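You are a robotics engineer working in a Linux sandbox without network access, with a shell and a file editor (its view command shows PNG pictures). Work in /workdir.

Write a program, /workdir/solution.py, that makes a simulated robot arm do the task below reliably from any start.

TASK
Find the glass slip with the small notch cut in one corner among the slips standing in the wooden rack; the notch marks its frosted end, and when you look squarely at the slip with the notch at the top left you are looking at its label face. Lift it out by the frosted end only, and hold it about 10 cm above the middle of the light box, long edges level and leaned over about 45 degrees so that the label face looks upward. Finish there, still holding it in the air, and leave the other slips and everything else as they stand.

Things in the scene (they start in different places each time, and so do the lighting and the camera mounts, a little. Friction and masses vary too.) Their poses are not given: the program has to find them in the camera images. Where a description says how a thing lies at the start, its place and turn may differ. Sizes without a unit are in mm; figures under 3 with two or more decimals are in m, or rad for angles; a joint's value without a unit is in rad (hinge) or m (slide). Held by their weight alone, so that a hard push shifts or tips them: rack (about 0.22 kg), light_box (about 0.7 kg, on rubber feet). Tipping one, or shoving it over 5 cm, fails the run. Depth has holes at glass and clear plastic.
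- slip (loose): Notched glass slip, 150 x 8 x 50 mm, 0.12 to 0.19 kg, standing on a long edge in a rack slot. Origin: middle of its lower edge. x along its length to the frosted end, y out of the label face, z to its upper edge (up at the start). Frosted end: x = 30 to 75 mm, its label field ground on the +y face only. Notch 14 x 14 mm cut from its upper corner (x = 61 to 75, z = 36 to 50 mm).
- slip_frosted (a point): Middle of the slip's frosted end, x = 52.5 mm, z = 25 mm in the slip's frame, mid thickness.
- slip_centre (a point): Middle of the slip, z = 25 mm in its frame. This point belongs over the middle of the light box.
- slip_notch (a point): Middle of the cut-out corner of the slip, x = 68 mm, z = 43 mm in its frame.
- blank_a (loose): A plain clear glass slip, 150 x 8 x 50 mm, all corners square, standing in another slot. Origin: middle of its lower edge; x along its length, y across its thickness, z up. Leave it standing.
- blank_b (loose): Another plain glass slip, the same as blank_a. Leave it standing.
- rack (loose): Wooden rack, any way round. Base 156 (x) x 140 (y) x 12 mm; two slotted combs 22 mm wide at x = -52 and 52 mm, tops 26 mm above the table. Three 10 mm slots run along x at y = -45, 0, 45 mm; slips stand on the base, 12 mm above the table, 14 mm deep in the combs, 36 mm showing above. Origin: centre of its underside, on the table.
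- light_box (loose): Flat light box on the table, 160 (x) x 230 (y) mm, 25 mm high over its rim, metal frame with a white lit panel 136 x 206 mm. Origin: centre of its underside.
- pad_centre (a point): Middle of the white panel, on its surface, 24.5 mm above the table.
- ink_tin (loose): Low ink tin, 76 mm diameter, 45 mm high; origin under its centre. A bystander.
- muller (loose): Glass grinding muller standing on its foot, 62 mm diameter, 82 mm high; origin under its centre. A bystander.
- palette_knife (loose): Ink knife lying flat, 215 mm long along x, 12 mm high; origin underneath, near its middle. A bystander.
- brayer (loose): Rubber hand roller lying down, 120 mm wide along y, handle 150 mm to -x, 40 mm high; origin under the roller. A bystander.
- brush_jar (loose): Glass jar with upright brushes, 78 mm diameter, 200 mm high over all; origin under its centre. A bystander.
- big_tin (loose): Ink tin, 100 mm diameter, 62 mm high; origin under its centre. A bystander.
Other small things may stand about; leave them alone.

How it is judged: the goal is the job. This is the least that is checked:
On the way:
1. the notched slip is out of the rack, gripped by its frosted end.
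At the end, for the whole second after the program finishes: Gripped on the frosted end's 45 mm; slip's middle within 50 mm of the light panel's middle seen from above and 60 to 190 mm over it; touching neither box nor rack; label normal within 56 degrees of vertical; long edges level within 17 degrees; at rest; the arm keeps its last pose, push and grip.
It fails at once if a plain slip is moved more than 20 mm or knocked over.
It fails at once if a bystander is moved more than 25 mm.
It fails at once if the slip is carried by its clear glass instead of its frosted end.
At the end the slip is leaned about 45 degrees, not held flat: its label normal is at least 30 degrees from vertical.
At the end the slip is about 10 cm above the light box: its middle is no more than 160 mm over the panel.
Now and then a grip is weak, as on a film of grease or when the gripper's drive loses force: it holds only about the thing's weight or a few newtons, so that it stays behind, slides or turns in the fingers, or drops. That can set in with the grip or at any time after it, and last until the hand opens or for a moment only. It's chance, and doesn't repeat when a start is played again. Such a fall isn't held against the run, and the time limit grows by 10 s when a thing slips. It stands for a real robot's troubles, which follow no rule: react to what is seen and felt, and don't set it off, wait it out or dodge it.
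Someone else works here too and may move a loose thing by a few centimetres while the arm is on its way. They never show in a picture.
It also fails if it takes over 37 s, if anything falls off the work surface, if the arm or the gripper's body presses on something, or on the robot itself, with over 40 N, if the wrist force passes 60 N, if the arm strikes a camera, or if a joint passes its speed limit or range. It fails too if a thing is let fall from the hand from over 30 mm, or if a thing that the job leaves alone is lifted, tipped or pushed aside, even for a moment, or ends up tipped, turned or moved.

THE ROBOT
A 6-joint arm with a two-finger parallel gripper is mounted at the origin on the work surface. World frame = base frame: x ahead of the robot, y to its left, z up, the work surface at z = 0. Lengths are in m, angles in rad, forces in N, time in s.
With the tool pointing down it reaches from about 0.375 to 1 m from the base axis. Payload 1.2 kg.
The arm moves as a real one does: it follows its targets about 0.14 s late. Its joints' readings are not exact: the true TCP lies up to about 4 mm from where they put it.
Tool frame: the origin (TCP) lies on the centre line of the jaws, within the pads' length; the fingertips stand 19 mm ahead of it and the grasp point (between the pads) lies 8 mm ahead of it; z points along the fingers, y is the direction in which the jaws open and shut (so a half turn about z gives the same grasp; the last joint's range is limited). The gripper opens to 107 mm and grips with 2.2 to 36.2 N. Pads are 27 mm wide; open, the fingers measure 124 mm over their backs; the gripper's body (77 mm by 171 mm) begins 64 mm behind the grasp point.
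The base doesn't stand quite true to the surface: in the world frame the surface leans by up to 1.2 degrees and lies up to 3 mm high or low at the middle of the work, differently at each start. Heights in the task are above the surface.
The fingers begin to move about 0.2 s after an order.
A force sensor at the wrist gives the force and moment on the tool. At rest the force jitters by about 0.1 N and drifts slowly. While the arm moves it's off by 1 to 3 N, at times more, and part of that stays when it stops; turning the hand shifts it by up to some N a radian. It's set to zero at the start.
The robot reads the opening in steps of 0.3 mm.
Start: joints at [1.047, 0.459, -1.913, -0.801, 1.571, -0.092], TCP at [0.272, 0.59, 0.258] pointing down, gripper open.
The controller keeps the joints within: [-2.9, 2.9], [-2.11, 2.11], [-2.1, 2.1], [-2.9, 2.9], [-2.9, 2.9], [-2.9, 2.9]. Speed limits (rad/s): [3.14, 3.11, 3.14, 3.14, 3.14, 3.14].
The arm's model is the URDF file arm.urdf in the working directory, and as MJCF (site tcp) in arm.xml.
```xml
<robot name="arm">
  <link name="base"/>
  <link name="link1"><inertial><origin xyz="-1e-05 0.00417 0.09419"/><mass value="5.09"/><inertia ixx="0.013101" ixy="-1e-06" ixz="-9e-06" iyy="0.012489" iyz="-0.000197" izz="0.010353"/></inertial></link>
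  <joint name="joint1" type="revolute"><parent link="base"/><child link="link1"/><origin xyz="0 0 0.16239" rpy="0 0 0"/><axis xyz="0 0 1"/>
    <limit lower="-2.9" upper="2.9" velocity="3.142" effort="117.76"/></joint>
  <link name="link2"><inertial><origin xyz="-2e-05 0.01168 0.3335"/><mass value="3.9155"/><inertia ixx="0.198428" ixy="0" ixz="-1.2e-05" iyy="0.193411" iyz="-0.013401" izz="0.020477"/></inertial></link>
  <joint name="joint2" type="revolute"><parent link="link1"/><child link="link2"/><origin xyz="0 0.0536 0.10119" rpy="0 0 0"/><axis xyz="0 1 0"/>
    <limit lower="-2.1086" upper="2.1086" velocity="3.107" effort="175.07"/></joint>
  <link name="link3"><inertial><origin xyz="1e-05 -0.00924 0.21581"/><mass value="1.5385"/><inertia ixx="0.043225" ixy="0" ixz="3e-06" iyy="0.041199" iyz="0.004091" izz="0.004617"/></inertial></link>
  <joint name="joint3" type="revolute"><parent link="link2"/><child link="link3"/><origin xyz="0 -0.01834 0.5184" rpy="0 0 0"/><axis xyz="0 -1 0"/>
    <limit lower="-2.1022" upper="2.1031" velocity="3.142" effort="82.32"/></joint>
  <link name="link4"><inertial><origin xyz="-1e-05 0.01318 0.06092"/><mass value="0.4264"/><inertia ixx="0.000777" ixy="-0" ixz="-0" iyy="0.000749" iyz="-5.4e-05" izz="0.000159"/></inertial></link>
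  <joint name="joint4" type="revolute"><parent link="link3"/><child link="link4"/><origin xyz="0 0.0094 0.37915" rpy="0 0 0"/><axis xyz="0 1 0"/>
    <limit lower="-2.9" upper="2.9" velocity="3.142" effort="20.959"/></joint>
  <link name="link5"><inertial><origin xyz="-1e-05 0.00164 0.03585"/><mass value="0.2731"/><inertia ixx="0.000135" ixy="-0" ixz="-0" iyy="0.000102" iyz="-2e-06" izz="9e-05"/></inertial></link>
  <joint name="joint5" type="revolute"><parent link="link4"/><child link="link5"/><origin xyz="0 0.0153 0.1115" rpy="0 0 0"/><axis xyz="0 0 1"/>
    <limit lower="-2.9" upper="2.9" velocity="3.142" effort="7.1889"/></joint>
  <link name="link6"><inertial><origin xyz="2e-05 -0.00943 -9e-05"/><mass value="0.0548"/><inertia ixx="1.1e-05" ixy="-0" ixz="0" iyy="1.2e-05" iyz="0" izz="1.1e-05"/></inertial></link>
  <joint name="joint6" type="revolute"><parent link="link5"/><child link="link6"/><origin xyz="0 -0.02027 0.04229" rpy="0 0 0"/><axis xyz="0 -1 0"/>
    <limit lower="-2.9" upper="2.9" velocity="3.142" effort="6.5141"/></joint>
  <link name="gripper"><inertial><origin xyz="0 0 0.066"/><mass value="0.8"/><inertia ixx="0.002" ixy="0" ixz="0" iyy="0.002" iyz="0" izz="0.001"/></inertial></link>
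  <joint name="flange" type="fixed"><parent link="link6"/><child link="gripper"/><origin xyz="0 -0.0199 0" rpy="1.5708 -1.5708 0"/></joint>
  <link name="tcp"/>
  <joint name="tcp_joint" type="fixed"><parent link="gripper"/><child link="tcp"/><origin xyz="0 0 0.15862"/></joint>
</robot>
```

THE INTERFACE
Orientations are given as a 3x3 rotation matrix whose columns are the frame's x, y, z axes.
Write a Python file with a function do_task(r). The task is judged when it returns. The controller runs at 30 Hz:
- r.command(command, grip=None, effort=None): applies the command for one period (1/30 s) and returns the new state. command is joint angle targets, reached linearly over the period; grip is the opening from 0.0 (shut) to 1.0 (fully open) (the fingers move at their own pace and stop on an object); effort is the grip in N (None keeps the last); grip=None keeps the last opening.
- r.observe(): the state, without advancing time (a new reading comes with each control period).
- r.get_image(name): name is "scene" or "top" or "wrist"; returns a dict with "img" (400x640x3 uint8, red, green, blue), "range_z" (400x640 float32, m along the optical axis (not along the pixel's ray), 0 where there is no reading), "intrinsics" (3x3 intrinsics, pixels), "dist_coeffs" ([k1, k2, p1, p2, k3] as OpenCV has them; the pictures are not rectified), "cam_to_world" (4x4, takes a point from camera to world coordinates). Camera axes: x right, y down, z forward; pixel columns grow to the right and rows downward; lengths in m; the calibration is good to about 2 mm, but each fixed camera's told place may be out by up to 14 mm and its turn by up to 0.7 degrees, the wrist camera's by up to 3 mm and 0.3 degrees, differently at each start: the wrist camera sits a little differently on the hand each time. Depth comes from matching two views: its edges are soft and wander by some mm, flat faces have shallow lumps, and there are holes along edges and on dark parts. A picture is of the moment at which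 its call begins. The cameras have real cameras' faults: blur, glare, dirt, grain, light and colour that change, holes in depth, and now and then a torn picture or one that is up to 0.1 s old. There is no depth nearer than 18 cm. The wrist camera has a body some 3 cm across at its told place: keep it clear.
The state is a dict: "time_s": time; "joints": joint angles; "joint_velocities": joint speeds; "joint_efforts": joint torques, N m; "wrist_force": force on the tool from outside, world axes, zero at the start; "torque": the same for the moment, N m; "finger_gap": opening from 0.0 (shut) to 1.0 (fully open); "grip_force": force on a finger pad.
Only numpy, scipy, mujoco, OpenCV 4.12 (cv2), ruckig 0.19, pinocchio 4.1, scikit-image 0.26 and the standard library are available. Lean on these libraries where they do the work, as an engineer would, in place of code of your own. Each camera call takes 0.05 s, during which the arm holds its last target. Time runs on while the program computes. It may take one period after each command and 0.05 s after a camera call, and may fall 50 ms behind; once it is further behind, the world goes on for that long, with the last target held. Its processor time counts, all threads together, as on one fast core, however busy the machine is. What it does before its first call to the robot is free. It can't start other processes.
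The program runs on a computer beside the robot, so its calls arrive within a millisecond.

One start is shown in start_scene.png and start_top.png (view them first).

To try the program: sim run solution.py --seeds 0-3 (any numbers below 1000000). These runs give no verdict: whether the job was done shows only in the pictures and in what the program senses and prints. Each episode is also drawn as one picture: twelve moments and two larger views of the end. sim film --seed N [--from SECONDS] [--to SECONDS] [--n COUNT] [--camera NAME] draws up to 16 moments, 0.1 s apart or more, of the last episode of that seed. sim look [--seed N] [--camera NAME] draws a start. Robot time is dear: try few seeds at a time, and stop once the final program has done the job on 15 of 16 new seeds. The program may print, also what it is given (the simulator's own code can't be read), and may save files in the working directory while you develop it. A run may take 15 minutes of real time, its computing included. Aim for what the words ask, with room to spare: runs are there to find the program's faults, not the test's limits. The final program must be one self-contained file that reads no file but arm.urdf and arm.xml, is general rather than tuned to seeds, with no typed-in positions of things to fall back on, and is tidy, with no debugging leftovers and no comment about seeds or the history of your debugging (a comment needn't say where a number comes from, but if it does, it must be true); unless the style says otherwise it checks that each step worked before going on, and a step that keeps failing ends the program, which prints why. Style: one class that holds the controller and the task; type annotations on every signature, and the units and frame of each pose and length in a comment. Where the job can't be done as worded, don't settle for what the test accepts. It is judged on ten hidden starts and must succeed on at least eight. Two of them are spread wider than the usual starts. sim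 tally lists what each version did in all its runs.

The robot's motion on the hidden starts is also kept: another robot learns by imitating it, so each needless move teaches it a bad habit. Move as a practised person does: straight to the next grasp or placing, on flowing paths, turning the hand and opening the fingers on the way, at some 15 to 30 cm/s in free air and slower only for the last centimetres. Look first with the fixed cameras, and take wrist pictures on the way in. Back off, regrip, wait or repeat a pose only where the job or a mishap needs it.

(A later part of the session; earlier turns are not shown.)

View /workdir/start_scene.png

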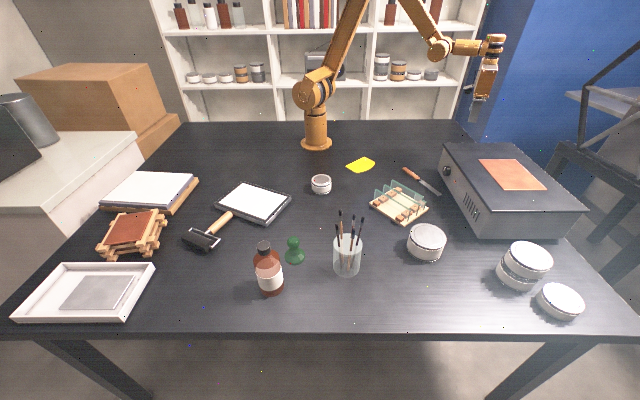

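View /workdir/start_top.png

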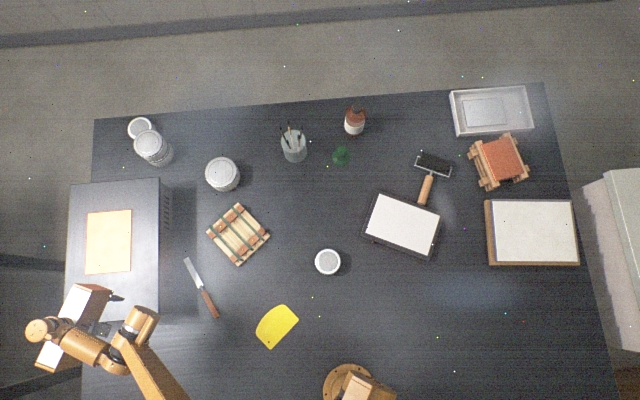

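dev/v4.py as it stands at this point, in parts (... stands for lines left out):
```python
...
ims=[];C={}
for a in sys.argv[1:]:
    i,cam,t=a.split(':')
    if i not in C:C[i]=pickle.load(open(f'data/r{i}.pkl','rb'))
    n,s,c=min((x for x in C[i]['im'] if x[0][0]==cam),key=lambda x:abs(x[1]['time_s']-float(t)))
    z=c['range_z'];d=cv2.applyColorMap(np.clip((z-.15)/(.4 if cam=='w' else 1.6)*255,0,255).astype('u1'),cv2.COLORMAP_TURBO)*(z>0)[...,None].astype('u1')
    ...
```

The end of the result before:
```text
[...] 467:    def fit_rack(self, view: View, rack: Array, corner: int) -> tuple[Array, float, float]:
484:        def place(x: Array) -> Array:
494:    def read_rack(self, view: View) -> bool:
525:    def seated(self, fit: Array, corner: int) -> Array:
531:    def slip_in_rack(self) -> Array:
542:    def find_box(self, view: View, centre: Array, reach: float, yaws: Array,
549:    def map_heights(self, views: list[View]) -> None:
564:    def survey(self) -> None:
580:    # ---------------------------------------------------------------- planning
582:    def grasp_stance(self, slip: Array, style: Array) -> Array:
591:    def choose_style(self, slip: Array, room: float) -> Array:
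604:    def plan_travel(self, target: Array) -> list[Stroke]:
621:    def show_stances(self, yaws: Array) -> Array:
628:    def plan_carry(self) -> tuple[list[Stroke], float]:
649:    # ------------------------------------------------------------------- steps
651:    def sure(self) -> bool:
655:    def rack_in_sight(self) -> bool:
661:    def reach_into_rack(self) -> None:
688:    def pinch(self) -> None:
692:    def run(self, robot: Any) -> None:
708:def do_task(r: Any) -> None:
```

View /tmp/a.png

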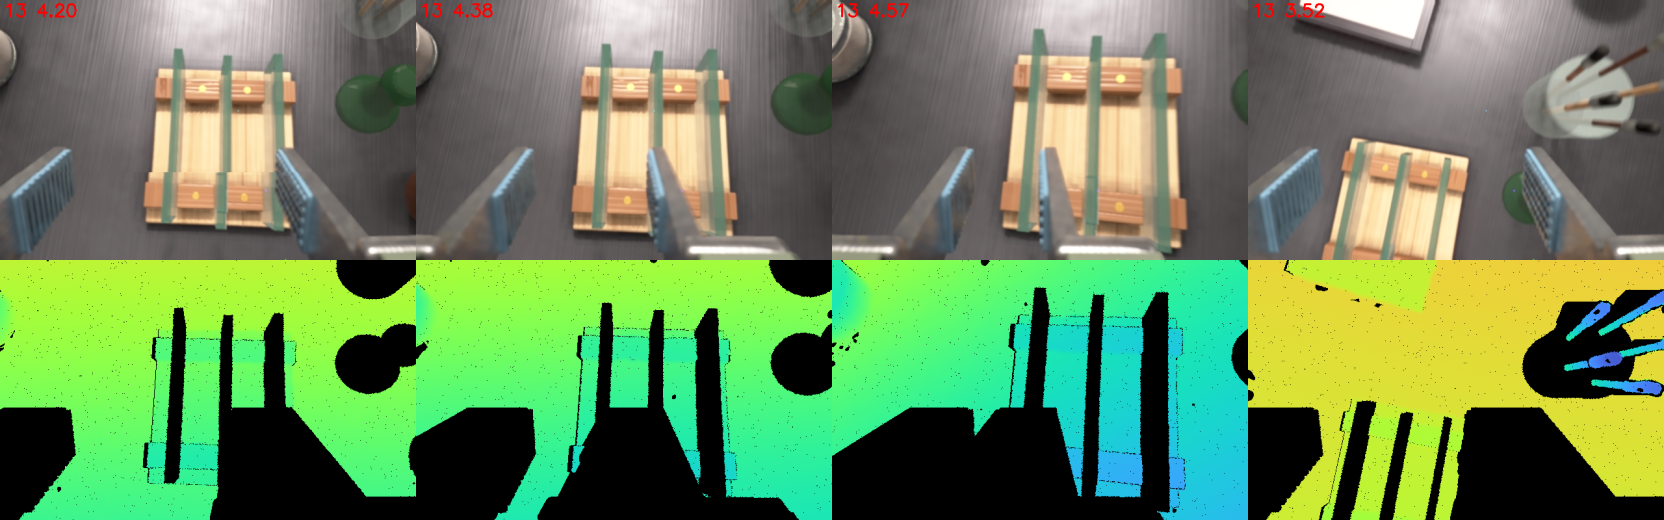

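```bash
cd /workdir; cp solution.py dev/v1.py; python - <<'E'
s=open('solution.py').read()
def rep(a,b):
    global s
    assert s.count(a)==1,(s.count(a),a)
    s=s.replace(a,b)
rep('''        order.max_velocity, order.max_acceleration = [speed], [2 * speed / ramp]
        order.max_jerk = [4 * speed / ramp ** 2]
''','''        order.max_velocity, order.max_acceleration = [1.01 * speed], [4 * speed / ramp]
        order.max_jerk = [4 * speed / ramp ** 2]
''')
rep('''HOVER, ENTRY = 0.11, 0.042            # m, above the grasp: to look; fingertips just over the slips
SURE = 0.999                          # belief in one corner that is needed to go for it
''','''HOVER, ENTRY = 0.11, 0.042            # m, above the grasp: to look; fingertips just over the slips
SEARCH_HEIGHT = 0.26                  # m, world z of the TCP while it looks for a fallen slip
SURE = 14.0                           # lead in log likelihood that settles which corner is notched
''')
rep('''ENTRY_GAP = 0.034                     # m, puts each finger midway between two slips
GRIP_FORCE = 34.0                     # N
''','''FINGER_ROOM = 0.013                   # m, beside the slip: puts a finger midway between two slips
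GRIP_FORCE, PIVOT_FORCE = 34.0, 6.0   # N, to carry the slip; to let it turn while it is set down
''')
rep('''STEREO_BASE = 0.06                    # m, camera x: the second eye, which the fingers also block
''','''STEREO_BASE = 0.06                    # m, camera x: the second eye, which the fingers also block
NEAREST_DEPTH = 0.183                 # m, camera z
''')
rep('''GRIP_X, TIP_Z = 0.051, 0.021          # m, slip frame: middle of the pads; lowest fingertip
''','''GRIP_X, TIP_Z = 0.051, 0.021          # m, frame of a standing slip: pads' middle; lowest fingertip
FLAT_GRIP_X, FLAT_TIP_Y = 0.048, -0.0028  # m, the same for a slip that lies label up
''')
rep('''        self.mount = np.eye(4)                # wrist camera in the tool frame
''','''        self.mount = np.eye(4)                # wrist camera in the tool frame
        # m, true less told place: in the camera's own frame on the wrist, else in the world frame
        self.camera_error = {name: np.zeros(3) for name in ("top", "scene", "wrist")}
''')
rep('''        self.slides = np.zeros((6, 3))        # m, rack x of each slip, for each of CORNERS
        self.evidence = np.zeros(6)           # log likelihood of each of CORNERS
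        self.sightings: list[Array] = []      # slip in the world frame, for each of CORNERS
        self.held = np.eye(4)                 # slip in the tool frame
''','''        self.evidence = np.zeros(6)           # log likelihood of each of CORNERS
        self.corner = 0                       # the one of CORNERS that the hand goes for
        self.touched = False                  # whether the slip has been gripped yet
        self.slip = np.eye(4)                 # the slip at rest, in the world frame
        self.sightings: list[Array] = []      # the same, from each wrist picture since it moved
        self.style = np.zeros(3)              # see grasp_stance
        self.held = np.eye(4)                 # the slip in the tool frame
''')
rep('''        tool = self.tool_pose()
        camera = tool @ self.mount if name == "wrist" else np.array(picture["cam_to_world"])
''','''        camera, error = np.array(picture["cam_to_world"]), self.camera_error[name]
        camera[:3, 3] += camera[:3, :3] @ error if name == "wrist" else error
''')
rep('''`table` and `tool`
        (world frame); `camera`''','''`table` (world
        frame); `camera`''')
rep("table=table, tool=tool, camera=camera,","table=table, camera=camera,")
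rep('''        table = self.find_surface(self.apply(camera, cloud[::4, ::4].reshape(-1, 3)), name == "wrist")
''','''        table = self.table
        if name != "wrist" or self.opening > 0:  # a carrying hand sees too little of the surface
            table = self.find_surface(self.apply(camera, cloud[::4, ::4].reshape(-1, 3)), name == "wrist")
''')
rep('''        to_tool = self.mount @ np.linalg.inv(view.camera)
''','''        seen &= (ground - eye) @ view.camera[:3, 2] > NEAREST_DEPTH + RACK_FLOOR
        to_tool = self.mount @ np.linalg.inv(view.camera)
''')
rep("from scipy.special import softmax\n","")
rep('''    def steer(self, stance: Array, speed: float = CARRY_SPEED, until: float = 0.0) -> float:
        """Bend the motion to end at a stance, no sooner than the clock (s) `until`; returns when."""
        change = stance - self.goal()
        return self.launch([(0.0, max(self.duration(change, speed), until - self.clock), change)])
''','''    def steer(self, stance: Array, speed: float = CARRY_SPEED) -> float:
        """Bend the motion, at up to `speed` (m/s), to end at a stance; returns the clock (s) then."""
        change = stance - self.goal()
        return self.launch([(0.0, self.duration(change, speed), change)])
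''')
rep('''    def gap(self) -> float:''','''    def lower_until(self, clock: float, limit: float) -> bool:
        """Keep moving until the clock (s), or stop where the upward push on the hand rises by
        `limit` (N) within half a second. Returns whether it stopped on something."""
        while self.clock < clock:
            self.tick()
            if min(self.pushes[-2:]) - np.median(self.pushes[-18:-6]) > limit:
                self.origin = self.stance_for(self.tool_pose(), self.goal()[4] < 0)
                self.strokes = []
                return True
        return False

    def gap(self) -> float:''')
rep('''self.opening / JAW_SPAN, self.effort)
''','''self.opening / JAW_SPAN, self.effort)
        self.pushes.append(self.state["wrist_force"][2])
''')
rep('''        self.effort = GRIP_FORCE              # N, ordered
''','''        self.effort = GRIP_FORCE              # N, ordered
        self.pushes: list[float] = []         # N, world z: the wrist force of each period
''')
rep('''    @staticmethod
    def wrap(angle: Any) -> Any:
        """The same angle (rad) between -pi and pi."""
        return (angle + np.pi) % (2 * np.pi) - np.pi

''','''    @staticmethod
    def apart(a: Array, b: Array) -> float:
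        """The furthest (m) that a corner of the slip moves between two poses in one frame."""
        corners = np.array(list(product((-HALF_LENGTH, HALF_LENGTH), (0,), (0, WIDTH), (1,))))
        return float(np.linalg.norm(corners @ (a - b).T, axis=1).max())

''')
s=s[:s.index('    # -------------------------------------------------------------- perception')]
s+='''    # -------------------------------------------------------------- perception

    def calibrate_wrist(self) -> None:
        """Correct the wrist camera's told place on the hand by where it sees the open fingers."""
        picture = self.robot.get_image("wrist")
        self.mount = np.linalg.inv(self.tool_pose()) @ np.array(picture["cam_to_world"])
        view = self.prepare("wrist", picture)
        x, y, z, back = PAD_HALF_WIDTH, view.gap / 2, FINGERTIP, view.gap / 2 + FINGER_THICKNESS
        edges = [((x, -y, z), (-x, -y, z)), ((-x, -y, z), (-x, -y, 0)), ((x, -y, z), (x, -back, z)),
                 ((x, y, z), (x, back, z)), ((x, back, z), (x, back, 0))]  # m, tool frame
        points = np.vstack([np.linspace(a, b, 14)[3:-2] for a, b in edges])
        tool = view.camera @ np.linalg.inv(self.mount)

        def place(shift: Array) -> Array:
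            return self.apply(tool, points - shift)

        spread = np.array([0.002, 0.002, 0.0015])
        tries = [self.fit(view, place, np.ones(len(points)), np.array([dx, dy, 0]), spread)
                 for dx, dy in product((-0.0015, 0.0015), repeat=2)]
        shift, _, miss = tries[int(np.argmin([cost for _, cost, _ in tries]))]
        if np.mean(abs(miss) < 1.5) > 0.7 and abs(shift).max() < 0.006:
            self.mount[:3, 3] += shift
            self.camera_error["wrist"] = shift @ self.mount[:3, :3]

    def fit_rack(self, view: View, rack: Array, corner: int) -> tuple[Array, float, float, float]:
        """Fit the three slips, notched at one of CORNERS, from a rack at x, y, yaw (table frame).
        Returns the rack's x, y, yaw followed by the slips' shifts along and across their slots
        (m), the fit's cost and weight, and the share found of the worst slip's outline."""
        slot, end = CORNERS[corner]
        shapes = [self.slip_shape(end * (k == slot)) for k in range(3)]
        points, glass = (np.vstack([s[k] + [0, y, RACK_FLOOR] for s, y in zip(shapes, SLOTS)])
                         for k in (0, 2))
        owner = np.repeat(range(3), [len(s[0]) for s in shapes])
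        pose = self.planar(rack)
        rim, weights = self.outline(view, pose, points, np.vstack([s[1] for s in shapes]), glass)
        points, owner, weights = points[rim], owner[rim], weights[rim]
        if np.bincount(owner, minlength=3).min() < 6:
            return np.r_[rack, np.zeros(6)], 1.0, 1.0, 0.0

        def place(x: Array) -> Array:
            return self.apply(self.planar(x), points + np.c_[x[3:6], x[6:], np.zeros(3)][owner])

        # An end that is several pixels off gives the fit no slope to follow, so try slides first.
        trials = np.linspace(-0.008, 0.008, 17)
        slid = self.apply(pose, points + np.outer(trials, (1, 0, 0))[:, None])
        misfit = np.minimum(self.sample(view.edge, self.project(view, slid)) ** 2, 4) * weights
        slides = trials[(misfit @ np.eye(3)[owner] + (trials[:, None] / 0.003) ** 2).argmin(0)]
        found, cost, miss = self.fit(view, place, weights, np.r_[rack, slides, np.zeros(3)],
                                     np.r_[0.01, 0.01, 0.03, [0.003] * 3, [0.0005] * 3])
        cost += 1.5 * np.var(found[3:6]) / 0.003 ** 2
        found[:2] += found[3:6].mean() * pose[:2, 0]
        found[3:6] -= found[3:6].mean()
        return found, cost, weights.sum(), min(np.mean(abs(miss[owner == k]) < 1.5) for k in range(3))

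    def read_rack(self, view: View, weigh: bool) -> Optional[Array]:
        """The notched slip in the world frame, or None if the rack isn't made out. Updates the
        rack's place and, if asked to `weigh` the corners, the belief about the notch."""
        found, _, _, share = self.fit_rack(view, self.rack, self.corner)
        if share < 0.8 or not self.sightings:
            self.tick()
            turns = np.linspace(-0.21, 0.21, 7) if view.name == "wrist" else np.zeros(1)
            found, _ = self.search(view, view.holes, RACK_GLASS, self.rack, 0.07,
                                   self.rack[2] + turns, 0.004)
            self.tick()
            found = self.fit_rack(view, found, self.corner)[0]
        found, _, weight, share = self.fit_rack(view, found[:3], self.corner)
        if share < 0.6 or (view.name == "wrist" and not self.sightings and weight < 250):
            return None
        if weigh:
            self.tick()
            fits = [self.fit_rack(view, found[:3], k) for k in range(len(CORNERS))]
            places, costs, weights, _ = (np.array(column) for column in zip(*fits))
            likelihood = -costs / weights * weights.mean()
            self.evidence += np.maximum(likelihood - likelihood.max(), -10)
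            if self.evidence.max() - self.evidence[self.corner] > (6 if view.name == "wrist" else 0):
                self.corner = int(self.evidence.argmax())
            found = places[self.corner]
        self.rack = found[:3]
        slot, end = CORNERS[self.corner]
        seat = self.pose((found[3 + slot], SLOTS[slot] + found[6 + slot], RACK_FLOOR), "Z", np.pi * (end < 0))
        return (view.table if view.name == "wrist" else self.table) @ self.planar(found) @ seat

    def fit_slip(self, view: View, slip: Array, propped: bool = False) -> tuple[Array, float]:
        """Fit the notched slip alone, from a pose in the table frame; it may also rise and tilt
        if it is `propped` on something. Returns the pose and the share found of its outline."""
        points, pieces, solid = self.slip_shape(1)
        spread = np.array([0.005, 0.005, 0.01, 0.1, 0.1, 0.05] if propped
                          else [0.005, 0.005, 1e-5, 1e-4, 1e-4, 0.05])

        def moved(x: Array) -> Array:
            return self.pose(slip[:3, 3] + x[:3], "XYZ", x[3:]) @ self.pose(-slip[:3, 3]) @ slip

        def place(x: Array) -> Array:
            return self.apply(moved(x), points[rim])

        for _ in range(4 if propped else 2):
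            rim, weights = self.outline(view, slip, points, pieces, solid)
            if rim.sum() < 12:
                return slip, 0.0
            found, _, miss = self.fit(view, place, weights[rim], np.zeros(6), spread)
            slip = moved(found)
        return slip, float(np.mean(abs(miss) < 1.5))

    def find_slip(self, view: View) -> Optional[Array]:
        """The slip in the world frame after a mishap: where it last stood, or else lying or
        standing on the table or the light box under the camera. None if it isn't seen."""
        last = np.linalg.inv(view.table) @ self.slip
        slides = [last @ self.pose((x, 0, 0)) for x in np.linspace(-0.03, 0.03, 13)]
        fits = [self.fit_slip(view, guess) for guess in slides]
        if max(share for _, share in fits) < 0.8:
            below = view.camera[:3, 3] - view.camera[:3, 2] * view.camera[2, 3] / view.camera[2, 2]
            guesses = []
            for floor, roll in product((0.0, PANEL_HEIGHT), (0.0, np.pi / 2)):
                middle = self.pose((0, 0, floor + (HALF_THICKNESS if roll else WIDTH / 2)), "X", roll)
                centred = self.pose((0, 0, -WIDTH / 2))
                block = np.sort(self.apply(middle @ centred, SLIP_BOX), 0)[None]
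                spot, score = self.search(view, view.holes, block, below, 0.24,
                                          np.arange(0, np.pi, np.pi / 40), 0.004)
                guesses += [self.planar(spot) @ middle @ self.pose(axes="XZ", angles=flips) @ centred
                            for flips in product((0, np.pi), repeat=2) if score > 0.5]
            fits = [self.fit_slip(view, guess) for guess in guesses]
            if all(share < 0.9 for _, share in fits):
                fits += [self.fit_slip(view, guess, True) for guess in guesses]
        if all(share < 0.8 for _, share in fits):
            return None
        return view.table @ fits[int(np.argmax([share for _, share in fits]))][0]

    def sight(self, weigh: bool) -> bool:
        """Take a wrist picture, if the camera points steadily at the slip, and update the slip's
        pose from it. Returns whether it did."""
        camera = self.tool_pose() @ self.mount
        x, y, z = (self.slip @ (0.02, 0, WIDTH / 2, 1) - camera[:, 3])[:3] @ camera[:3, :3]
        if abs(x) > 0.45 * z or not -0.4 * z < y < 0.5 * z or abs(self.state["joint_velocities"][3:]).max() > 0.9:
            return False
        view = self.look("wrist")
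        if self.touched:
            seen, share = self.fit_slip(view, np.linalg.inv(self.table) @ self.slip)
            seen = view.table @ seen if share > 0.7 else None
        else:
            seen = self.read_rack(view, weigh)
        if seen is None:
            return False
        self.sightings = [*self.sightings, seen] if self.apart(seen, self.slip) < 0.005 else [seen]
        self.table, self.slip = view.table, np.median(self.sightings[-3:], 0)
        self.slip[:3, :3] = Rotation.from_matrix(np.median(self.sightings[-7:], 0)[:3, :3]).as_matrix()
        return True

    def read_hold(self) -> Optional[Array]:
        """The slip in the tool frame, from a wrist picture. None if it has turned far or gone."""
        view = self.look("wrist")
        tool = view.camera @ np.linalg.inv(self.mount)
        points, pieces, solid = self.slip_shape(1)

        def moved(x: Array) -> Array:
            """Turned (rad) and slid (m) between the pads; x[2:] take up the camera's error."""
            pivot = self.pose((0, x[2], GRASP_POINT + x[1]), "ZY", (x[3], x[0]))
            return pivot @ self.pose((0, 0, -GRASP_POINT)) @ self.held

        def place(x: Array) -> Array:
            return self.apply(tool @ moved(x), points[rim])

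        for droop in np.sign(self.held[0, 0]) * np.array([0, 0.2, 0.4]):
            start = np.array([droop, 0, 0, 0])
            rim, weights = self.outline(view, tool @ moved(start), points, pieces, solid)
            if rim.sum() < 6:
                return None if droop else self.held
            # Other holes can hide the outline, but only depth seen through it shows it is wrong.
            refuted = np.mean(self.sample(view.edge, self.project(view, place(start))) > 2.5) > 0.15
            found, _, miss = self.fit(view, place, weights[rim], start, np.array([0.05, 0.002, 3e-4, 0.003]))
            if np.mean(abs(miss) < 1.5) > 0.85 and abs(found[2]) < 0.0015:
                return moved(found * [1, 1, 0, 0])
            if not (droop or refuted):
                return self.held
        return None

    def find_box(self, view: View, centre: Array, reach: float, yaws: Array,
                 cell: float = 0.004) -> tuple[Array, float]:
        """The light box as a plateau of its size and height; arguments and result as `search`."""
        height = view.cloud[..., 2]
        image = (abs(height - PANEL_HEIGHT) < 0.009).astype(np.float32) - (height < 0.013)
        return self.search(view, image, LIGHT_BOX, centre, reach, yaws, cell)

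    def box_moved(self, name: str) -> bool:
        """Look at the light box with a fixed camera, and take up its new place if it has one."""
        view = self.look(name)
        self.tick()
        box, score = self.find_box(view, self.box, 0.07, self.box[2] + np.linspace(-0.2, 0.2, 5))
        moved = score > 0.45 and np.linalg.norm((box - self.box)[:2]) > 0.011
        if moved:
            self.box = box
        return moved

    def map_heights(self, views: list[View]) -> None:
        """Map what stands on the table, grown sideways by the fixed cameras' error. Glass, a
        hole to both cameras, counts as 9 cm tall; whatever is over 21 cm is the arm."""
        steps = np.arange(-MAP_HALF, MAP_HALF - MAP_CELL / 2, MAP_CELL)
        x, y = np.meshgrid(steps, steps, indexing="ij")
        grid = np.dstack([x, y, np.full_like(x, 0.02)])
        heights = 0.09 * np.all([self.sample(v.edge, self.project(v, grid)) < -1 for v in views], 0)
        on_rack = self.apply(np.linalg.inv(self.planar(self.rack)), grid)
        off_slips = (abs(on_rack) - RACK_GLASS[-1, 1])[..., :2].max(-1)
        heights[off_slips < 0.04] = 0.0
        heights[off_slips < 0] = RACK_FLOOR + WIDTH
        for view in views:
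            points = view.cloud[(view.cloud[..., 2] > 0.01) & (view.cloud[..., 2] < 0.21)]
            np.maximum.at(heights, self.cells(points), points[:, 2])
        self.heights = cv2.dilate(heights, cv2.getStructuringElement(cv2.MORPH_ELLIPSE, (5, 5)))

    def align_cameras(self) -> None:
        """Correct the fixed cameras, and with them the light box, by the wrist's fix on the rack."""
        view = self.look("scene")
        rack, score = self.search(view, view.holes, RACK_GLASS, self.rack, 0.03, self.rack[2:], 0.003)
        if score > 0.5:
            shift = (self.rack - rack) * [1, 1, 0]
            self.box = self.box + shift
            for name in ("top", "scene"):
                self.camera_error[name] += shift

    # ---------------------------------------------------------------- planning

    def lies_flat(self) -> bool:
        """Whether the slip rests on a face rather than on a long edge."""
        return abs(self.slip[2, 1]) > 0.7

    def grasp_stance(self, slip: Array, style: Array, above: float = 0.0) -> Array:
        """Stance(s) that pinch the frosted end of the resting slip (world frame), or that are
        drawn back along the fingers until `above` (m) higher. A style is: wrist folded (0 or 1),
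        turn about the fingers (0 or pi), tilt about the jaws' axis (rad)."""
        folded, turn, tilt = style.T
        reach = (FINGERTIP - GRASP_POINT) * np.cos(tilt) + PAD_HALF_WIDTH * abs(np.sin(tilt))
        tips = (self.pose((FLAT_GRIP_X, FLAT_TIP_Y, WIDTH / 2), "X", -np.pi / 2) if self.lies_flat()
                else self.pose((GRIP_X, 0, TIP_Z)))
        pinch = self.pose(np.stack([-0.005 * tilt, 0 * tilt, reach], -1), "YZ",
                          np.stack([np.pi + tilt, turn], -1))
        back = self.pose(np.multiply.outer(GRASP_POINT + above / np.cos(tilt), (0, 0, -1)), "XY",
                         np.zeros(np.shape(tilt) + (2,)))
        return self.stance_for(slip @ tips @ pinch @ back, folded)

    def grasp_margin(self, style: Array) -> Array:
        """Distance (rad) from the joint limits while the fingers are beside the slip."""
        return np.minimum(*(self.margin(self.grasp_stance(self.slip, style, h)) for h in (0.0, 0.03)))

    def choose_style(self) -> None:
        """Choose the grasp with the least turning and tilt that stays off the joint limits. It is
        better to have the slip's length under the wrist camera."""
        tilts = np.radians(np.arange(-25, 26, 5))
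        styles = np.array(list(product((0, 1), (0, np.pi), tilts)))
        margin, room = self.grasp_margin(styles), 0.03 if self.sightings else 0.08
        cost = (abs(self.grasp_stance(self.slip, styles) - self.goal())[:, 3:] @ (0.2, 0.2, 0.3)
                + (12 if self.lies_flat() else 3.5) * abs(styles[:, 2])
                + (0.3 if self.sightings and not self.touched else 1.0) * (styles[:, 1] > 0)
                + 30 * np.maximum(0, room - margin) + 10 * (margin < 0))
        if margin[cost.argmin()] < -0.012:
            raise RuntimeError("the frosted end is out of reach")
        self.style = styles[cost.argmin()]

    def plan_travel(self, target: Array, holding: bool = False) -> list[Stroke]:
        """Strokes that turn the hand early and come down as soon as the way is clear."""
        start = self.goal()
        change = target - start
        turning = self.duration(change * WRIST, TRAVEL_SPEED)
        total = max(self.duration(change * (ACROSS + UP), TRAVEL_SPEED), turning + 0.5)
        enough = min(0.04, self.clearance(np.array([start, target]), holding).min() - 0.002)
        plans, scores = [], []
        for (extra, wait), late in product(((0, 0), (0.06, 0), (0.14, 0.6)), (0.5, 0.7, 0.85)):
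            rise = (max(change[2], 0) + extra) * UP
            fall = change * UP - rise
            plans.append([(0.0, max(self.duration(rise, TRAVEL_SPEED), total / 3), rise),
                          (wait, total, change * ACROSS), (wait, max(turning, 0.7 * total), change * WRIST),
                          (wait + late * total, max((1 - late) * total + 0.2, self.duration(fall, 0.15)), fall)])
            path = self.follow(start, plans[-1], np.linspace(0, wait + total + 1, 40))
            scores.append(min(self.clearance(path, holding).min(), enough) + min(self.margin(path, 0.3).min(), 0))
            if scores[-1] == enough:
                break
        if max(scores) < enough - 0.03:
            raise RuntimeError("there is no clear way for the hand")
        return plans[int(np.argmax(scores))]

    def show_stances(self, yaws: Array) -> Array:
        """Stances that show the held slip over the light box, its length at these yaws (rad)."""
        middle = self.pose((*self.box[:2], PANEL_HEIGHT + SHOW_HEIGHT), "ZX",
                           np.c_[yaws, np.full(len(yaws), SHOW_LEAN)])
        tools = self.table @ middle @ self.pose((0, 0, -WIDTH / 2)) @ np.linalg.inv(self.held)
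        return self.stance_for(tools, self.goal()[4] < 0)

    def plan_carry(self, draw: float) -> tuple[list[Stroke], float]:
        """Strokes that draw the slip straight up by at least `draw` (m) and swing it over the
        light box with the least turning that is clear and within reach; and the slip's final
        yaw (rad, table frame)."""
        start, yaws = self.goal(), np.arange(0, 2 * np.pi, np.pi / 24)
        targets = self.show_stances(yaws)
        margin, clearance = self.margin(targets), self.clearance(targets, True)
        cost = (np.linalg.norm((targets - start)[:, 3:], axis=1) + 10 * np.maximum(0, 0.2 - margin)
                + 60 * np.maximum(0, 0.05 - clearance))
        options = sorted((cost[k] + 12 * arc, k, arc) for arc in (0.01, 0.04, 0.08, 0.14)
                         for k in np.flatnonzero((margin > 0.03) & (clearance > 0.02)))
        for _, k, arc in options:
            change = targets[k] - start
            lift, swing = max(change[2], draw) + arc, max(self.duration(change, CARRY_SPEED), 1.5)
            lifting = 1.2 + 3 * lift
            wait = 0.55 * lifting if draw else 0.0
            strokes = [(0.0, lifting, lift * UP), (wait, swing, change * (ACROSS + WRIST)),
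                       (wait + 0.4 * swing, 0.6 * swing, (change - lift) * UP)]
            path = self.follow(start, strokes, np.linspace(wait + 0.2 * lifting, wait + swing, 24))
            if self.margin(path, 0.15).min() > 0 and self.clearance(path, True).min() > 0.02:
                return strokes, yaws[k]
        raise RuntimeError("there is no clear way to the light box")

    def plan_rest(self) -> Array:
        """Choose a bare spot on the table for the hanging slip, near the hand and clear of the
        light box; sets the slip's pose and the grasp style there, and returns their stance."""
        rest = np.linalg.inv(self.planar([0, 0, np.arctan2(self.slip[1, 0], self.slip[0, 0])])) @ self.slip
        rest[:3, 3] = (0, WIDTH / 2, HALF_THICKNESS) if self.lies_flat() else 0
        steps = np.linspace(-0.35, 0.35, 15)
        x, y, yaw, folded = np.array(list(product(steps, steps, np.arange(12) * np.pi / 6, (0, 1)))).T
        spots = self.pose(np.c_[x, y, 0 * x] + self.tool_pose()[:3, 3] * [1, 1, 0], "ZX", np.c_[yaw, 0 * x])
        patch = self.apply(spots, np.array(list(product(np.linspace(-0.12, 0.1, 8), (-0.04, 0, 0.04), (0,)))))
        on_box = (abs(self.apply(np.linalg.inv(self.planar(self.box)), patch)) < LIGHT_BOX[0, 1] + 0.02).all(-1)
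        bare = ((self.heights[self.cells(patch)] == 0) & ~on_box).all(1)
        slips = self.table @ spots[bare] @ rest
        styles = np.c_[folded[bare], np.tile(self.style[1:] + (0, 0.35), (bare.sum(), 1))]
        stances = self.grasp_stance(slips, styles)
        overs = self.grasp_stance(slips @ self.pose((-HALF_LENGTH - GRIP_X, 0, 0)), styles) + 0.12 * UP
        usable = ((self.margin(stances) > 0.05) & (self.margin(overs) > 0.05)
                  & (self.clearance(stances + 0.01 * UP, False) > 0) & (self.clearance(overs, False) > 0.06))
        if not usable.any():
            raise RuntimeError("there is no room to set the slip down")
        best = np.argmin(np.linalg.norm((overs - self.goal()) * [3, 6, 0, 1, 1, 1], axis=1) + 100 * ~usable)
        self.slip, self.style = slips[best], styles[best]
        return stances[best]

    # ------------------------------------------------------------------- steps

    def survey(self) -> None:
        """Find the rack, the likely notch, the light box and the obstacles with the fixed cameras."""
        ahead = np.array([0.5, 0.0])  # m, table frame: middle of the arm's reach
        for _ in range(3):
            top = self.look("top")
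            self.table = top.table
            self.rack, score = self.search(top, top.holes, RACK_GLASS, ahead, 0.55,
                                           np.arange(0, np.pi, np.pi / 30), 0.005)
            box, _ = self.find_box(top, ahead, 0.55, np.arange(0, np.pi, np.pi / 12), 0.012)
            self.box, box_score = self.find_box(top, box, 0.02, box[2] + np.linspace(-0.15, 0.15, 7))
            slip = self.read_rack(top, True) if score > 0.35 and box_score > 0.5 else None
            if slip is not None:
                break
        else:
            raise RuntimeError("the top camera does not show the rack and the light box")
        scene = self.look("scene")
        box, score = self.find_box(scene, self.box, 0.06, self.box[2:])
        if score > 0.45:  # make the two cameras agree about the light box
            shift = self.camera_error["scene"] = self.box - box
            scene.camera[:3, 3] += shift
            scene.cloud += shift
        second = self.read_rack(scene, True)
        self.slip = slip if second is None else second
        self.map_heights([top, scene])

    def sure(self) -> bool:
        """Whether the pictures so far settle which corner is notched."""
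        return self.evidence[self.corner] - np.delete(self.evidence, self.corner).max() > SURE

    def approach(self) -> None:
        """Head for a point over the frosted end, steering by wrist pictures. Returns, still on
        the move, once the slip's place and notch are certain; looks from the side if need be."""
        self.opening = JAW_SPAN
        self.choose_style()
        arrival = self.launch(self.plan_travel(self.grasp_stance(self.slip, self.style, HOVER)))
        for aside in ((0, 0, 0), (-0.04, 0.07, 0.04), (-0.04, -0.07, 0.04)):  # m, slip frame
            retarget = any(aside)
            while retarget or self.clock < arrival + 0.2:
                self.tick()
                certain = self.sure() and len(self.sightings) >= 3
                if certain and any(aside):
                    aside, retarget = (0, 0, 0), True
                elif certain and self.clock > arrival - 0.6:
                    return
                if not (self.sight(not self.touched) or retarget):
                    continue
                spin = self.grasp_stance(self.slip, self.style)[5] - self.goal()[5]
                if self.grasp_margin(self.style) < 0.01 or abs(spin) > 1:
                    self.choose_style()
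                target = self.grasp_stance(self.slip @ self.pose(aside), self.style, HOVER)
                change, retarget = abs(target - self.goal()), False
                if change[3:].max() > 0.8:
                    self.halt()
                    arrival = self.launch(self.plan_travel(target))
                elif change.max() > 0.04:
                    arrival = max(arrival, self.steer(target))
                else:
                    self.steer(target)
        raise RuntimeError("the wrist camera cannot make out the slip and its notch")

    def enter(self) -> bool:
        """Narrow the fingers and lower them around the frosted end. False, with the hand stopped,
        if the slip has moved or a finger lands on something."""
        self.opening = self.width() + 2 * FINGER_ROOM
        grasp, entry = (self.grasp_stance(self.slip, self.style, h) for h in (0.0, ENTRY))
        end = self.launch([(0.0, 1.1, entry - self.goal()), (0.65, 1.1, grasp - entry)])
        while self.clock < end - 0.85:
            self.tick()
            if self.sight(False):
                if len(self.sightings) == 1:
                    self.halt()
                    return False
                self.steer(self.grasp_stance(self.slip, self.style))
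        if self.lower_until(end, 5.0):
            short = self.goal()[2] - grasp[2]
            self.steer(self.goal() + 0.001 * UP)
            return short < (0.003 if self.lies_flat() else 0.008)
        return True

    def width(self) -> float:
        """The slip's size (m) between the pads."""
        return WIDTH if self.lies_flat() else 2 * HALF_THICKNESS

    def gripping(self) -> bool:
        """Whether the fingers stand as far apart as the slip keeps them."""
        return abs(self.gap() - self.width()) < 0.003

    def pinch(self) -> bool:
        """Close on the slip; False if the fingers don't stop on it with a firm grip."""
        self.opening, self.effort, deadline = 0.0, GRIP_FORCE, self.clock + 1.0
        if not self.touched:
            self.align_cameras()
        self.touched = True
        self.held = np.linalg.inv(self.pose_of(self.goal())) @ self.slip
        while self.clock < deadline:
            self.tick()
            if self.gripping() and self.state["grip_force"] > GRIP_FORCE / 2:
                return True
        return False

    def carry(self) -> bool:
        """Lift the slip out and show it over the light box, watching the hold and the box.
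        False if the hold failed; the slip has then been put down, or has fallen."""
        start = self.goal()
        strokes, yaw = self.plan_carry(0.08)
        swing, end = self.clock + strokes[1][0], self.launch(strokes)
        cameras, doubts, corrections = cycle(("scene", "top")), 0, 0
        while self.gripping():
            arrived = self.clock > end
            held = self.read_hold()
            doubts = doubts + 1 if held is None or self.apart(held, self.held) > 0.011 else 0
            if doubts == 1:  # one picture may mislead
                continue
            if doubts:
                self.halt()
                if self.clock < swing:
                    self.lower_until(self.steer(start, 0.06) + 0.15, 6.0)
                    return False
                if held is None or corrections == 2 or abs(held[2, 0]) > 0.7:
                    self.set_down()
                    return False
                self.held, doubts, corrections = held, 0, corrections + 1
                strokes, yaw = self.plan_carry(0.0)
                end = self.launch(strokes)
            elif self.clock > swing + 0.3 and self.box_moved(next(cameras)):
                target = self.show_stances(np.array([yaw]))
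                if self.margin(target)[0] > 0 and self.clearance(target, True)[0] > 0.01:
                    end = max(end, self.steer(target[0], 0.1))
                else:
                    self.halt()
                    strokes, yaw = self.plan_carry(0.0)
                    end = self.launch(strokes)
            elif arrived and self.gripping():
                return True
            else:
                self.run_until(min(end + 0.1, self.clock + (0.03 if self.clock < swing + 0.3 else 0.15)))
        self.halt()
        return False

    def set_down(self) -> None:
        """Put down a slip that has swung in the fingers: touch its low end on the table, then
        draw the frosted end along and down, so that the slip turns back level."""
        self.run_until(self.clock + 0.2)
        if not self.gripping():
            return
        rest = self.plan_rest()
        length = HALF_LENGTH + GRIP_X
        over = self.grasp_stance(self.slip @ self.pose((-length, 0, 0)), self.style)
        over[2] = self.slip[2, 3] + length + 0.045
        hanging = self.pose((0, 0, GRASP_POINT), "Y", np.sign(self.held[0, 0]) * 1.2)
        self.held = hanging @ self.pose((0, 0, -GRASP_POINT)) @ self.held
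        end = self.launch(self.plan_travel(over, True))
        while self.clock < end:
            self.tick()
            if not self.gripping():
                self.halt()
                return
        self.lower_until(self.steer(over + (rest - over) * UP, 0.045) + 0.15, 2.0)
        self.effort = PIVOT_FORCE
        change = rest - self.goal()
        self.lower_until(self.launch([(0.0, 1.5, change * (ACROSS + WRIST)), (0.6, 1.8, change * UP)]) + 0.1, 12.0)

    def let_go(self) -> None:
        """Open the fingers clear of the slip and draw them back."""
        self.opening, self.effort = self.width() + 2 * FINGER_ROOM, GRIP_FORCE
        deadline = self.clock + 1.0
        while self.gap() < self.opening - 0.005 and self.clock < deadline:
            self.tick()
        tool = self.pose_of(self.goal())
        rise = self.grasp_stance(self.slip, self.style, HOVER)[2] - tool[2, 3]
        if rise > 0.03:
            back = self.stance_for(tool @ self.pose((0, 0, -rise)), self.goal()[4] < 0)
            self.run_until(self.steer(back) - 0.2)
        self.opening = JAW_SPAN

    def relocate(self) -> None:
        """Find the slip again: from where the hand is, else from above where it was lost."""
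        lost = (self.pose_of(self.goal()) @ self.held)[:2, 3]
        self.run_until(self.clock + 0.6)
        for offset in (None, (0, 0), (0.1, 0.1), (-0.1, -0.1)):  # m, world x and y
            if offset is not None:
                self.run_until(self.launch(self.plan_travel(self.lookout(lost + offset))))
            view = self.look("wrist")
            slip = self.find_slip(view)
            if slip is not None:
                self.table, self.slip, self.sightings = view.table, slip, [slip]
                if max(slip[2, 1], slip[2, 2]) < 0.9:
                    raise RuntimeError("the slip fell and lies label down or askew, where no grip can show it")
                return
        raise RuntimeError("the slip is lost")

    def lookout(self, spot: Array) -> Array:
        """The nearest stance from which the wrist camera looks down on x, y (m, world frame)."""
        angles = np.array(list(product(np.arange(16) * np.pi / 8, np.pi + np.array([-0.35, 0, 0.35]), (-0.35, 0, 0.35))))
        tools = self.pose((*spot, 0), "ZXY", angles) @ self.pose((-0.02, 0, -SEARCH_HEIGHT))
        stances = self.stance_for(tools, self.goal()[4] < 0)
        cost = np.linalg.norm(stances - self.goal(), axis=1) + 6 * tools[:, 2, 2]
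        return stances[np.argmin(cost + 100 * np.maximum(0, 0.03 - self.margin(stances)))]

    def run(self, robot: Any) -> None:
        """Do the job; raises RuntimeError with the reason if it cannot be done."""
        self.robot, self.state = robot, robot.observe()
        self.origin = self.stance_for(self.tool_pose(), self.state["joints"][4] < 0)
        self.calibrate_wrist()
        self.survey()
        for attempt in range(4):
            if attempt and self.touched:
                self.relocate()
            self.approach()
            if not self.enter():
                trouble = "the fingers did not get around the slip"
            elif not self.pinch():
                trouble = "the fingers got no firm grip"
            elif not self.carry():
                trouble = "the slip slid in the fingers"
            else:
                print("Holding the slip over the light box.")
                return
            print(f"Try {attempt + 1}: {trouble}.")
            self.let_go()
            self.sightings = self.sightings[-1:]
        raise RuntimeError(f"{trouble}, after four tries")


def do_task(r: Any) -> None:
    """Entry point."""
    cv2.setNumThreads(1)
    try:
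        SlipTask().run(r)
    except RuntimeError as reason:
        print(f"Stopped: {reason}.")
'''
rep("from itertools import product","from itertools import cycle, product")
rep('''edge=edge, table=table, camera=camera,
                    cloud=''','''edge=edge, holes=np.clip(-2 * edge, -1, 1), table=table,
                    camera=camera, cloud=''')
rep('''(px, negative inside); `table` (world
        frame); `camera`''','''(px, negative inside); `holes`, 1 in and -1
        outside them; `table` (world frame); `camera`''')
rep('''        rim = ~self.crosses(eye, points, glass)
''','''        to_rack = np.linalg.inv(self.planar(self.rack))
        rim = ~self.crosses(eye, points, glass)
        rim &= ~self.crosses((to_rack @ view.camera)[:3, 3], self.apply(to_rack, placed), COMBS, False)
''')
open('solution.py','w').write(s)
E
cat > dev/replay.py <<'E'
import sys,pickle,time,numpy as np,cv2
sys.path.insert(0,'.');import solution as S
from scipy.spatial.transform import Rotation as Ro
cv2.setNumThreads(1);np.set_printoptions(precision=1,suppress=True,linewidth=220)
class R:
    def __init__(s,L):s.L=L;s.s=L['s0'];s.cur={n:next(c for m,_,c in L['im'] if m==n) for n in('top','scene','wrist')}
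    def observe(s):return s.s
    def command(s,*a):return s.s
    def get_image(s,n):return s.cur[n]
def start(i):
    L=pickle.load(open(f'data/r{i}.pkl','rb'));t=S.SlipTask();t.robot=r=R(L);t.state=r.s
    t.origin=t.stance_for(t.tool_pose(),False);t.calibrate_wrist();t.survey();return L,t,r
if __name__=='__main__':
  for i in sys.argv[1:]:
    L,t,r=start(i);s0=t.slip.copy();t.choose_style();print('==',i,'fixed',t.evidence-t.evidence.max(),t.style);ev=[];H=[];B=[]
    for n,s,c in L['im'][3:]:
        r.s=t.state=s;r.cur[n]=c
        if s['finger_gap']>.15:
            if n!='wrist':continue
            e=t.evidence.copy();ok=t.sight(True);ev.append((t.evidence-e,len(t.sightings)) if ok else None)
        else:
            if not t.touched:t.touched=True;t.opening=0;t.held=np.linalg.inv(t.tool_pose())@t.slip
            if n=='wrist':
                h=t.read_hold();H.append('None' if h is None else '=' if h is t.held else '%.0f'%(t.apart(h,t.held)*1e3))
            elif n=='scene' and not B:b=t.box.copy();t.align_cameras();B.append((t.box-b)[:2]*1e3)
            else:
                b,sc=t.find_box(t.look(n),t.box,.07,t.box[2]+np.linspace(-.2,.2,5));B.append((n,(b-t.box)[:2]*1e3,round(sc,2)))
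    k=t.corner;print('  corner',k,'leads',' '.join('-' if e is None else '%.0f(%d)'%(e[0][k]-np.delete(e[0],k).max(),e[1]) for e in ev),'total',t.evidence-t.evidence.max(),'err',(t.slip-s0)[:3,3]*1e3)
    print('  hold',' '.join(H),*B)
E
OMP_NUM_THREADS=1 OPENBLAS_NUM_THREADS=1 python dev/replay.py $(seq 0 15)
```

```text
== 0 fixed [-11.6 -11.8 -11.4 -11.8  -5.1   0. ] [0. 0. 0.]
  corner 5 leads 10(1) 4(2) 0(3) 10(4) -4(5) total [-35.9 -57.4 -32.6 -57.5 -27.6   0. ] err [-8.7 -5.5 -4. ]
  hold = = 0 1 4 3 3 2 1 1 2 3 0 3 1 4 1 [-12.  -9.] ('top', array([ 0., -4.]), 0.85) ('scene', array([8., 0.]), 0.52) ('top', array([0., 4.]), 0.39)
== 1 fixed [ -9.9 -12.4 -10.4   0.  -12.  -14.5] [ 0.   0.  -0.3]
  corner 3 leads 10(1) 10(2) 10(3) 10(4) 10(5) 10(6) total [-69.9 -72.4 -70.4   0.  -72.  -74.5] err [  9.  -18.4   9.8]
  hold = = = 2 2 1 1 1 2 1 1 1 1 1 1 1 1 1 [0. 0.] ('top', array([0., 0.]), 0.81) ('scene', array([0., 0.]), 0.63) ('top', array([ 0., -4.]), 0.45)
== 2 fixed [-18.8 -18.7   0.  -17.6 -18.6 -18. ] [1. 0. 0.]
  corner 2 leads - -0(1) 3(2) 10(3) 10(4) 7(5) 4(6) -1(7) total [-71.7 -61.    0.  -69.7 -62.1 -71.7] err [-15.2  -2.7  -5.9]
  hold 1 2 1 5 5 6 7 None 9 5 5 6 6 6 8 7 6 [0. 0.] ('top', array([-4.,  0.]), 0.84) ('scene', array([16., -8.]), 0.64) ('top', array([32., -4.]), 0.33)
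== 3 fixed [-5.7 -7.4 -5.2  0.  -4.6 -5.6] [1. 0. 0.]
  corner 3 leads 10(1) 6(2) 10(3) 6(4) -1(5) total [-39.  -47.5 -39.1   0.  -37.6 -54.2] err [-5.7 11.2 -7.6]
  hold 1 3 1 1 1 1 1 = 0 1 3 3 1 1 1 [0. 0.] ('top', array([-12.,  24.]), 0.83) ('scene', array([-12.,  20.]), 0.63) ('top', array([-16.,  28.]), 0.45)
== 4 fixed [ -1.2  -9.8   0.   -7.6 -10.6 -10.6] [1. 0. 0.]
  corner 2 leads 10(1) 10(2) 10(3) 10(4) 6(5) -2(6) total [-59.4 -55.1   0.  -52.4 -58.9 -57.7] err [ 3.2 -3.2 10.4]
  hold 2 2 1 1 2 2 1 = 1 2 2 2 3 4 2 2 3 [0. 0.] ('top', array([-4.,  0.]), 0.85) ('scene', array([0., 4.]), 0.59) ('top', array([-8.,  4.]), 0.18)
== 5 fixed [-17.5 -17.2 -18.2 -18.1   0.  -17. ] [0.  0.  0.1]
  corner 4 leads - - 1(1) -0(2) 0(3) 10(4) -3(1) -3(2) total [-42.5 -46.4 -36.1 -43.5   0.  -52.6] err [-9.7  3.8  5.2]
  hold 2 2 3 3 7 1 3 3 = 3 2 3 1 3 4 2 1 2 2 2 1 1 [-9.  0.] ('top', array([0., 0.]), 0.76) ('scene', array([0., 0.]), 0.63) ('top', array([0., 0.]), 0.53)
== 6 fixed [-7.2 -1.5 -6.9  0.  -2.7 -4.3] [1. 0. 0.]
  corner 3 leads 2(1) 8(2) 10(3) 10(4) 2(5) -1(6) total [-37.9 -51.8 -43.1   0.  -37.3 -56.2] err [ 1.   6.4 -3.8]
  hold 0 1 2 1 2 2 1 1 1 0 2 1 0 0 1 1 2 1 [0. 0.] ('top', array([4., 0.]), 0.83) ('scene', array([0., 0.]), 0.69) ('top', array([12., 52.]), 0.19)
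== 7 fixed [-14.1 -10.4   0.  -12.8 -12.9 -12.6] [1. 0. 0.]
  corner 2 leads - - -1(1) -1(2) 10(3) 8(4) 10(5) 3(6) 0(7) total [-62.4 -67.1   0.  -47.1 -58.5 -66.1] err [2.  0.6 0.6]
  hold 4 2 2 0 2 1 1 2 1 1 1 0 1 4 1 1 [0. 0.] ('top', array([0., 0.]), 0.84) ('scene', array([4., 0.]), 0.64) ('top', array([4., 0.]), 0.39)
== 8 fixed [ -2.6 -12.1   0.  -12.1 -10.9  -8.5] [ 1.   0.  -0.1]
  corner 2 leads - 0(1) 1(2) -0(3) 4(4) 10(5) 10(6) 1(7) 0(8) total [-39.2 -83.4   0.  -90.6 -52.7 -88. ] err [-0.4  6.6 -7.5]
  hold 2 2 2 2 3 1 1 1 1 1 3 2 3 2 2 1 2 1 1 [0. 6.] ('top', array([0., 4.]), 0.85) ('scene', array([ 8., 16.]), 0.59) ('top', array([ 8., 12.]), 0.61)
== 9 fixed [-3.6 -2.7 -0.3 -3.4  0.  -3.4] [ 1.   0.  -0.1]
  corner 2 leads 10(1) 10(2) 1(3) 3(4) 0(5) -1(6) total [-62.2 -30.1   0.  -31.5 -58.6 -27. ] err [-17.9  40.3   3.2]
  hold 1 1 1 1 3 2 2 = 4 2 = 2 1 1 0 2 1 [0. 0.] ('top', array([0., 0.]), 0.83) ('scene', array([-16.,  -8.]), 0.66) ('top', array([-16.,   0.]), 0.43)
== 10 fixed [-7.1  0.  -5.2 -1.1 -5.  -8.3] [1. 0. 0.]
  corner 1 leads 7(1) 10(2) 10(3) 7(4) -0(5) total [-41.8   0.  -38.7 -48.  -43.9 -57.9] err [ 3.5 -4.2  2.5]
  hold 2 [0. 0.] ('top', array([0., 4.]), 0.67)
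== 11 fixed [-13.4 -13.2 -12.3 -13.7   0.  -14.4] [1. 0. 0.]
  corner 4 leads - 10(1) 2(2) 1(3) 4(4) 6(5) -1(6) total [-72.2 -41.2 -71.1 -39.6   0.  -41.8] err [26.  -0.8 -3.4]
  hold = = = 4 1 3 2 = = = 3 4 2 3 1 2 4 3 2 2 1 3 2 [21. -3.] ('top', array([0., 0.]), 0.78) ('scene', array([0., 0.]), 0.72) ('top', array([4., 4.]), 0.5)
== 12 fixed [  0.  -19.9 -19.  -18.3 -19.  -17.4] [1. 0. 0.]
  corner 0 leads - - - - -1(1) 7(2) 0(3) 1(4) 7(5) -1(6) total [  0.  -54.2 -57.6 -53.6 -42.7 -56.7] err [  1.7 -10.8   3.6]
  hold 3 4 2 3 4 3 4 2 4 5 4 4 4 4 4 3 4 [  3. -12.] ('top', array([0., 0.]), 0.85) ('scene', array([0., 0.]), 0.69) ('top', array([ 4., 20.]), 0.23)
== 13 fixed [-12.  -13.9   0.   -6.3 -13.2 -12.7] [0.  0.  0.2]
  corner 2 leads - - - -0(1) -1(2) 0(3) -1(4) - total [-12.3 -43.4   0.  -34.5 -11.6 -50.9] err [-14.7  -7.3  -4.3]
  hold 
== 14 fixed [-14.8 -17.9 -15.5 -15.8 -17.1   0. ] [ 1.   0.  -0.1]
  corner 5 leads 10(1) 10(2) 10(3) 10(4) -1(5) total [-55.5 -67.2 -55.7 -61.6 -56.5   0. ] err [  0.5 -11.6  -5.6]
  hold 3 4 1 0 2 2 2 1 2 1 2 2 1 0 0 0 [0. 0.] ('top', array([0., 0.]), 0.85) ('scene', array([ 4., -4.]), 0.59) ('top', array([-8.,  8.]), 0.2)
== 15 fixed [ -5.6   0.   -0.4  -9.4 -11.2  -9.9] [1. 0. 0.]
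  corner 1 leads  total [ -5.6   0.   -0.4  -9.4 -11.2  -9.9] err [0. 0. 0.]
  hold
```

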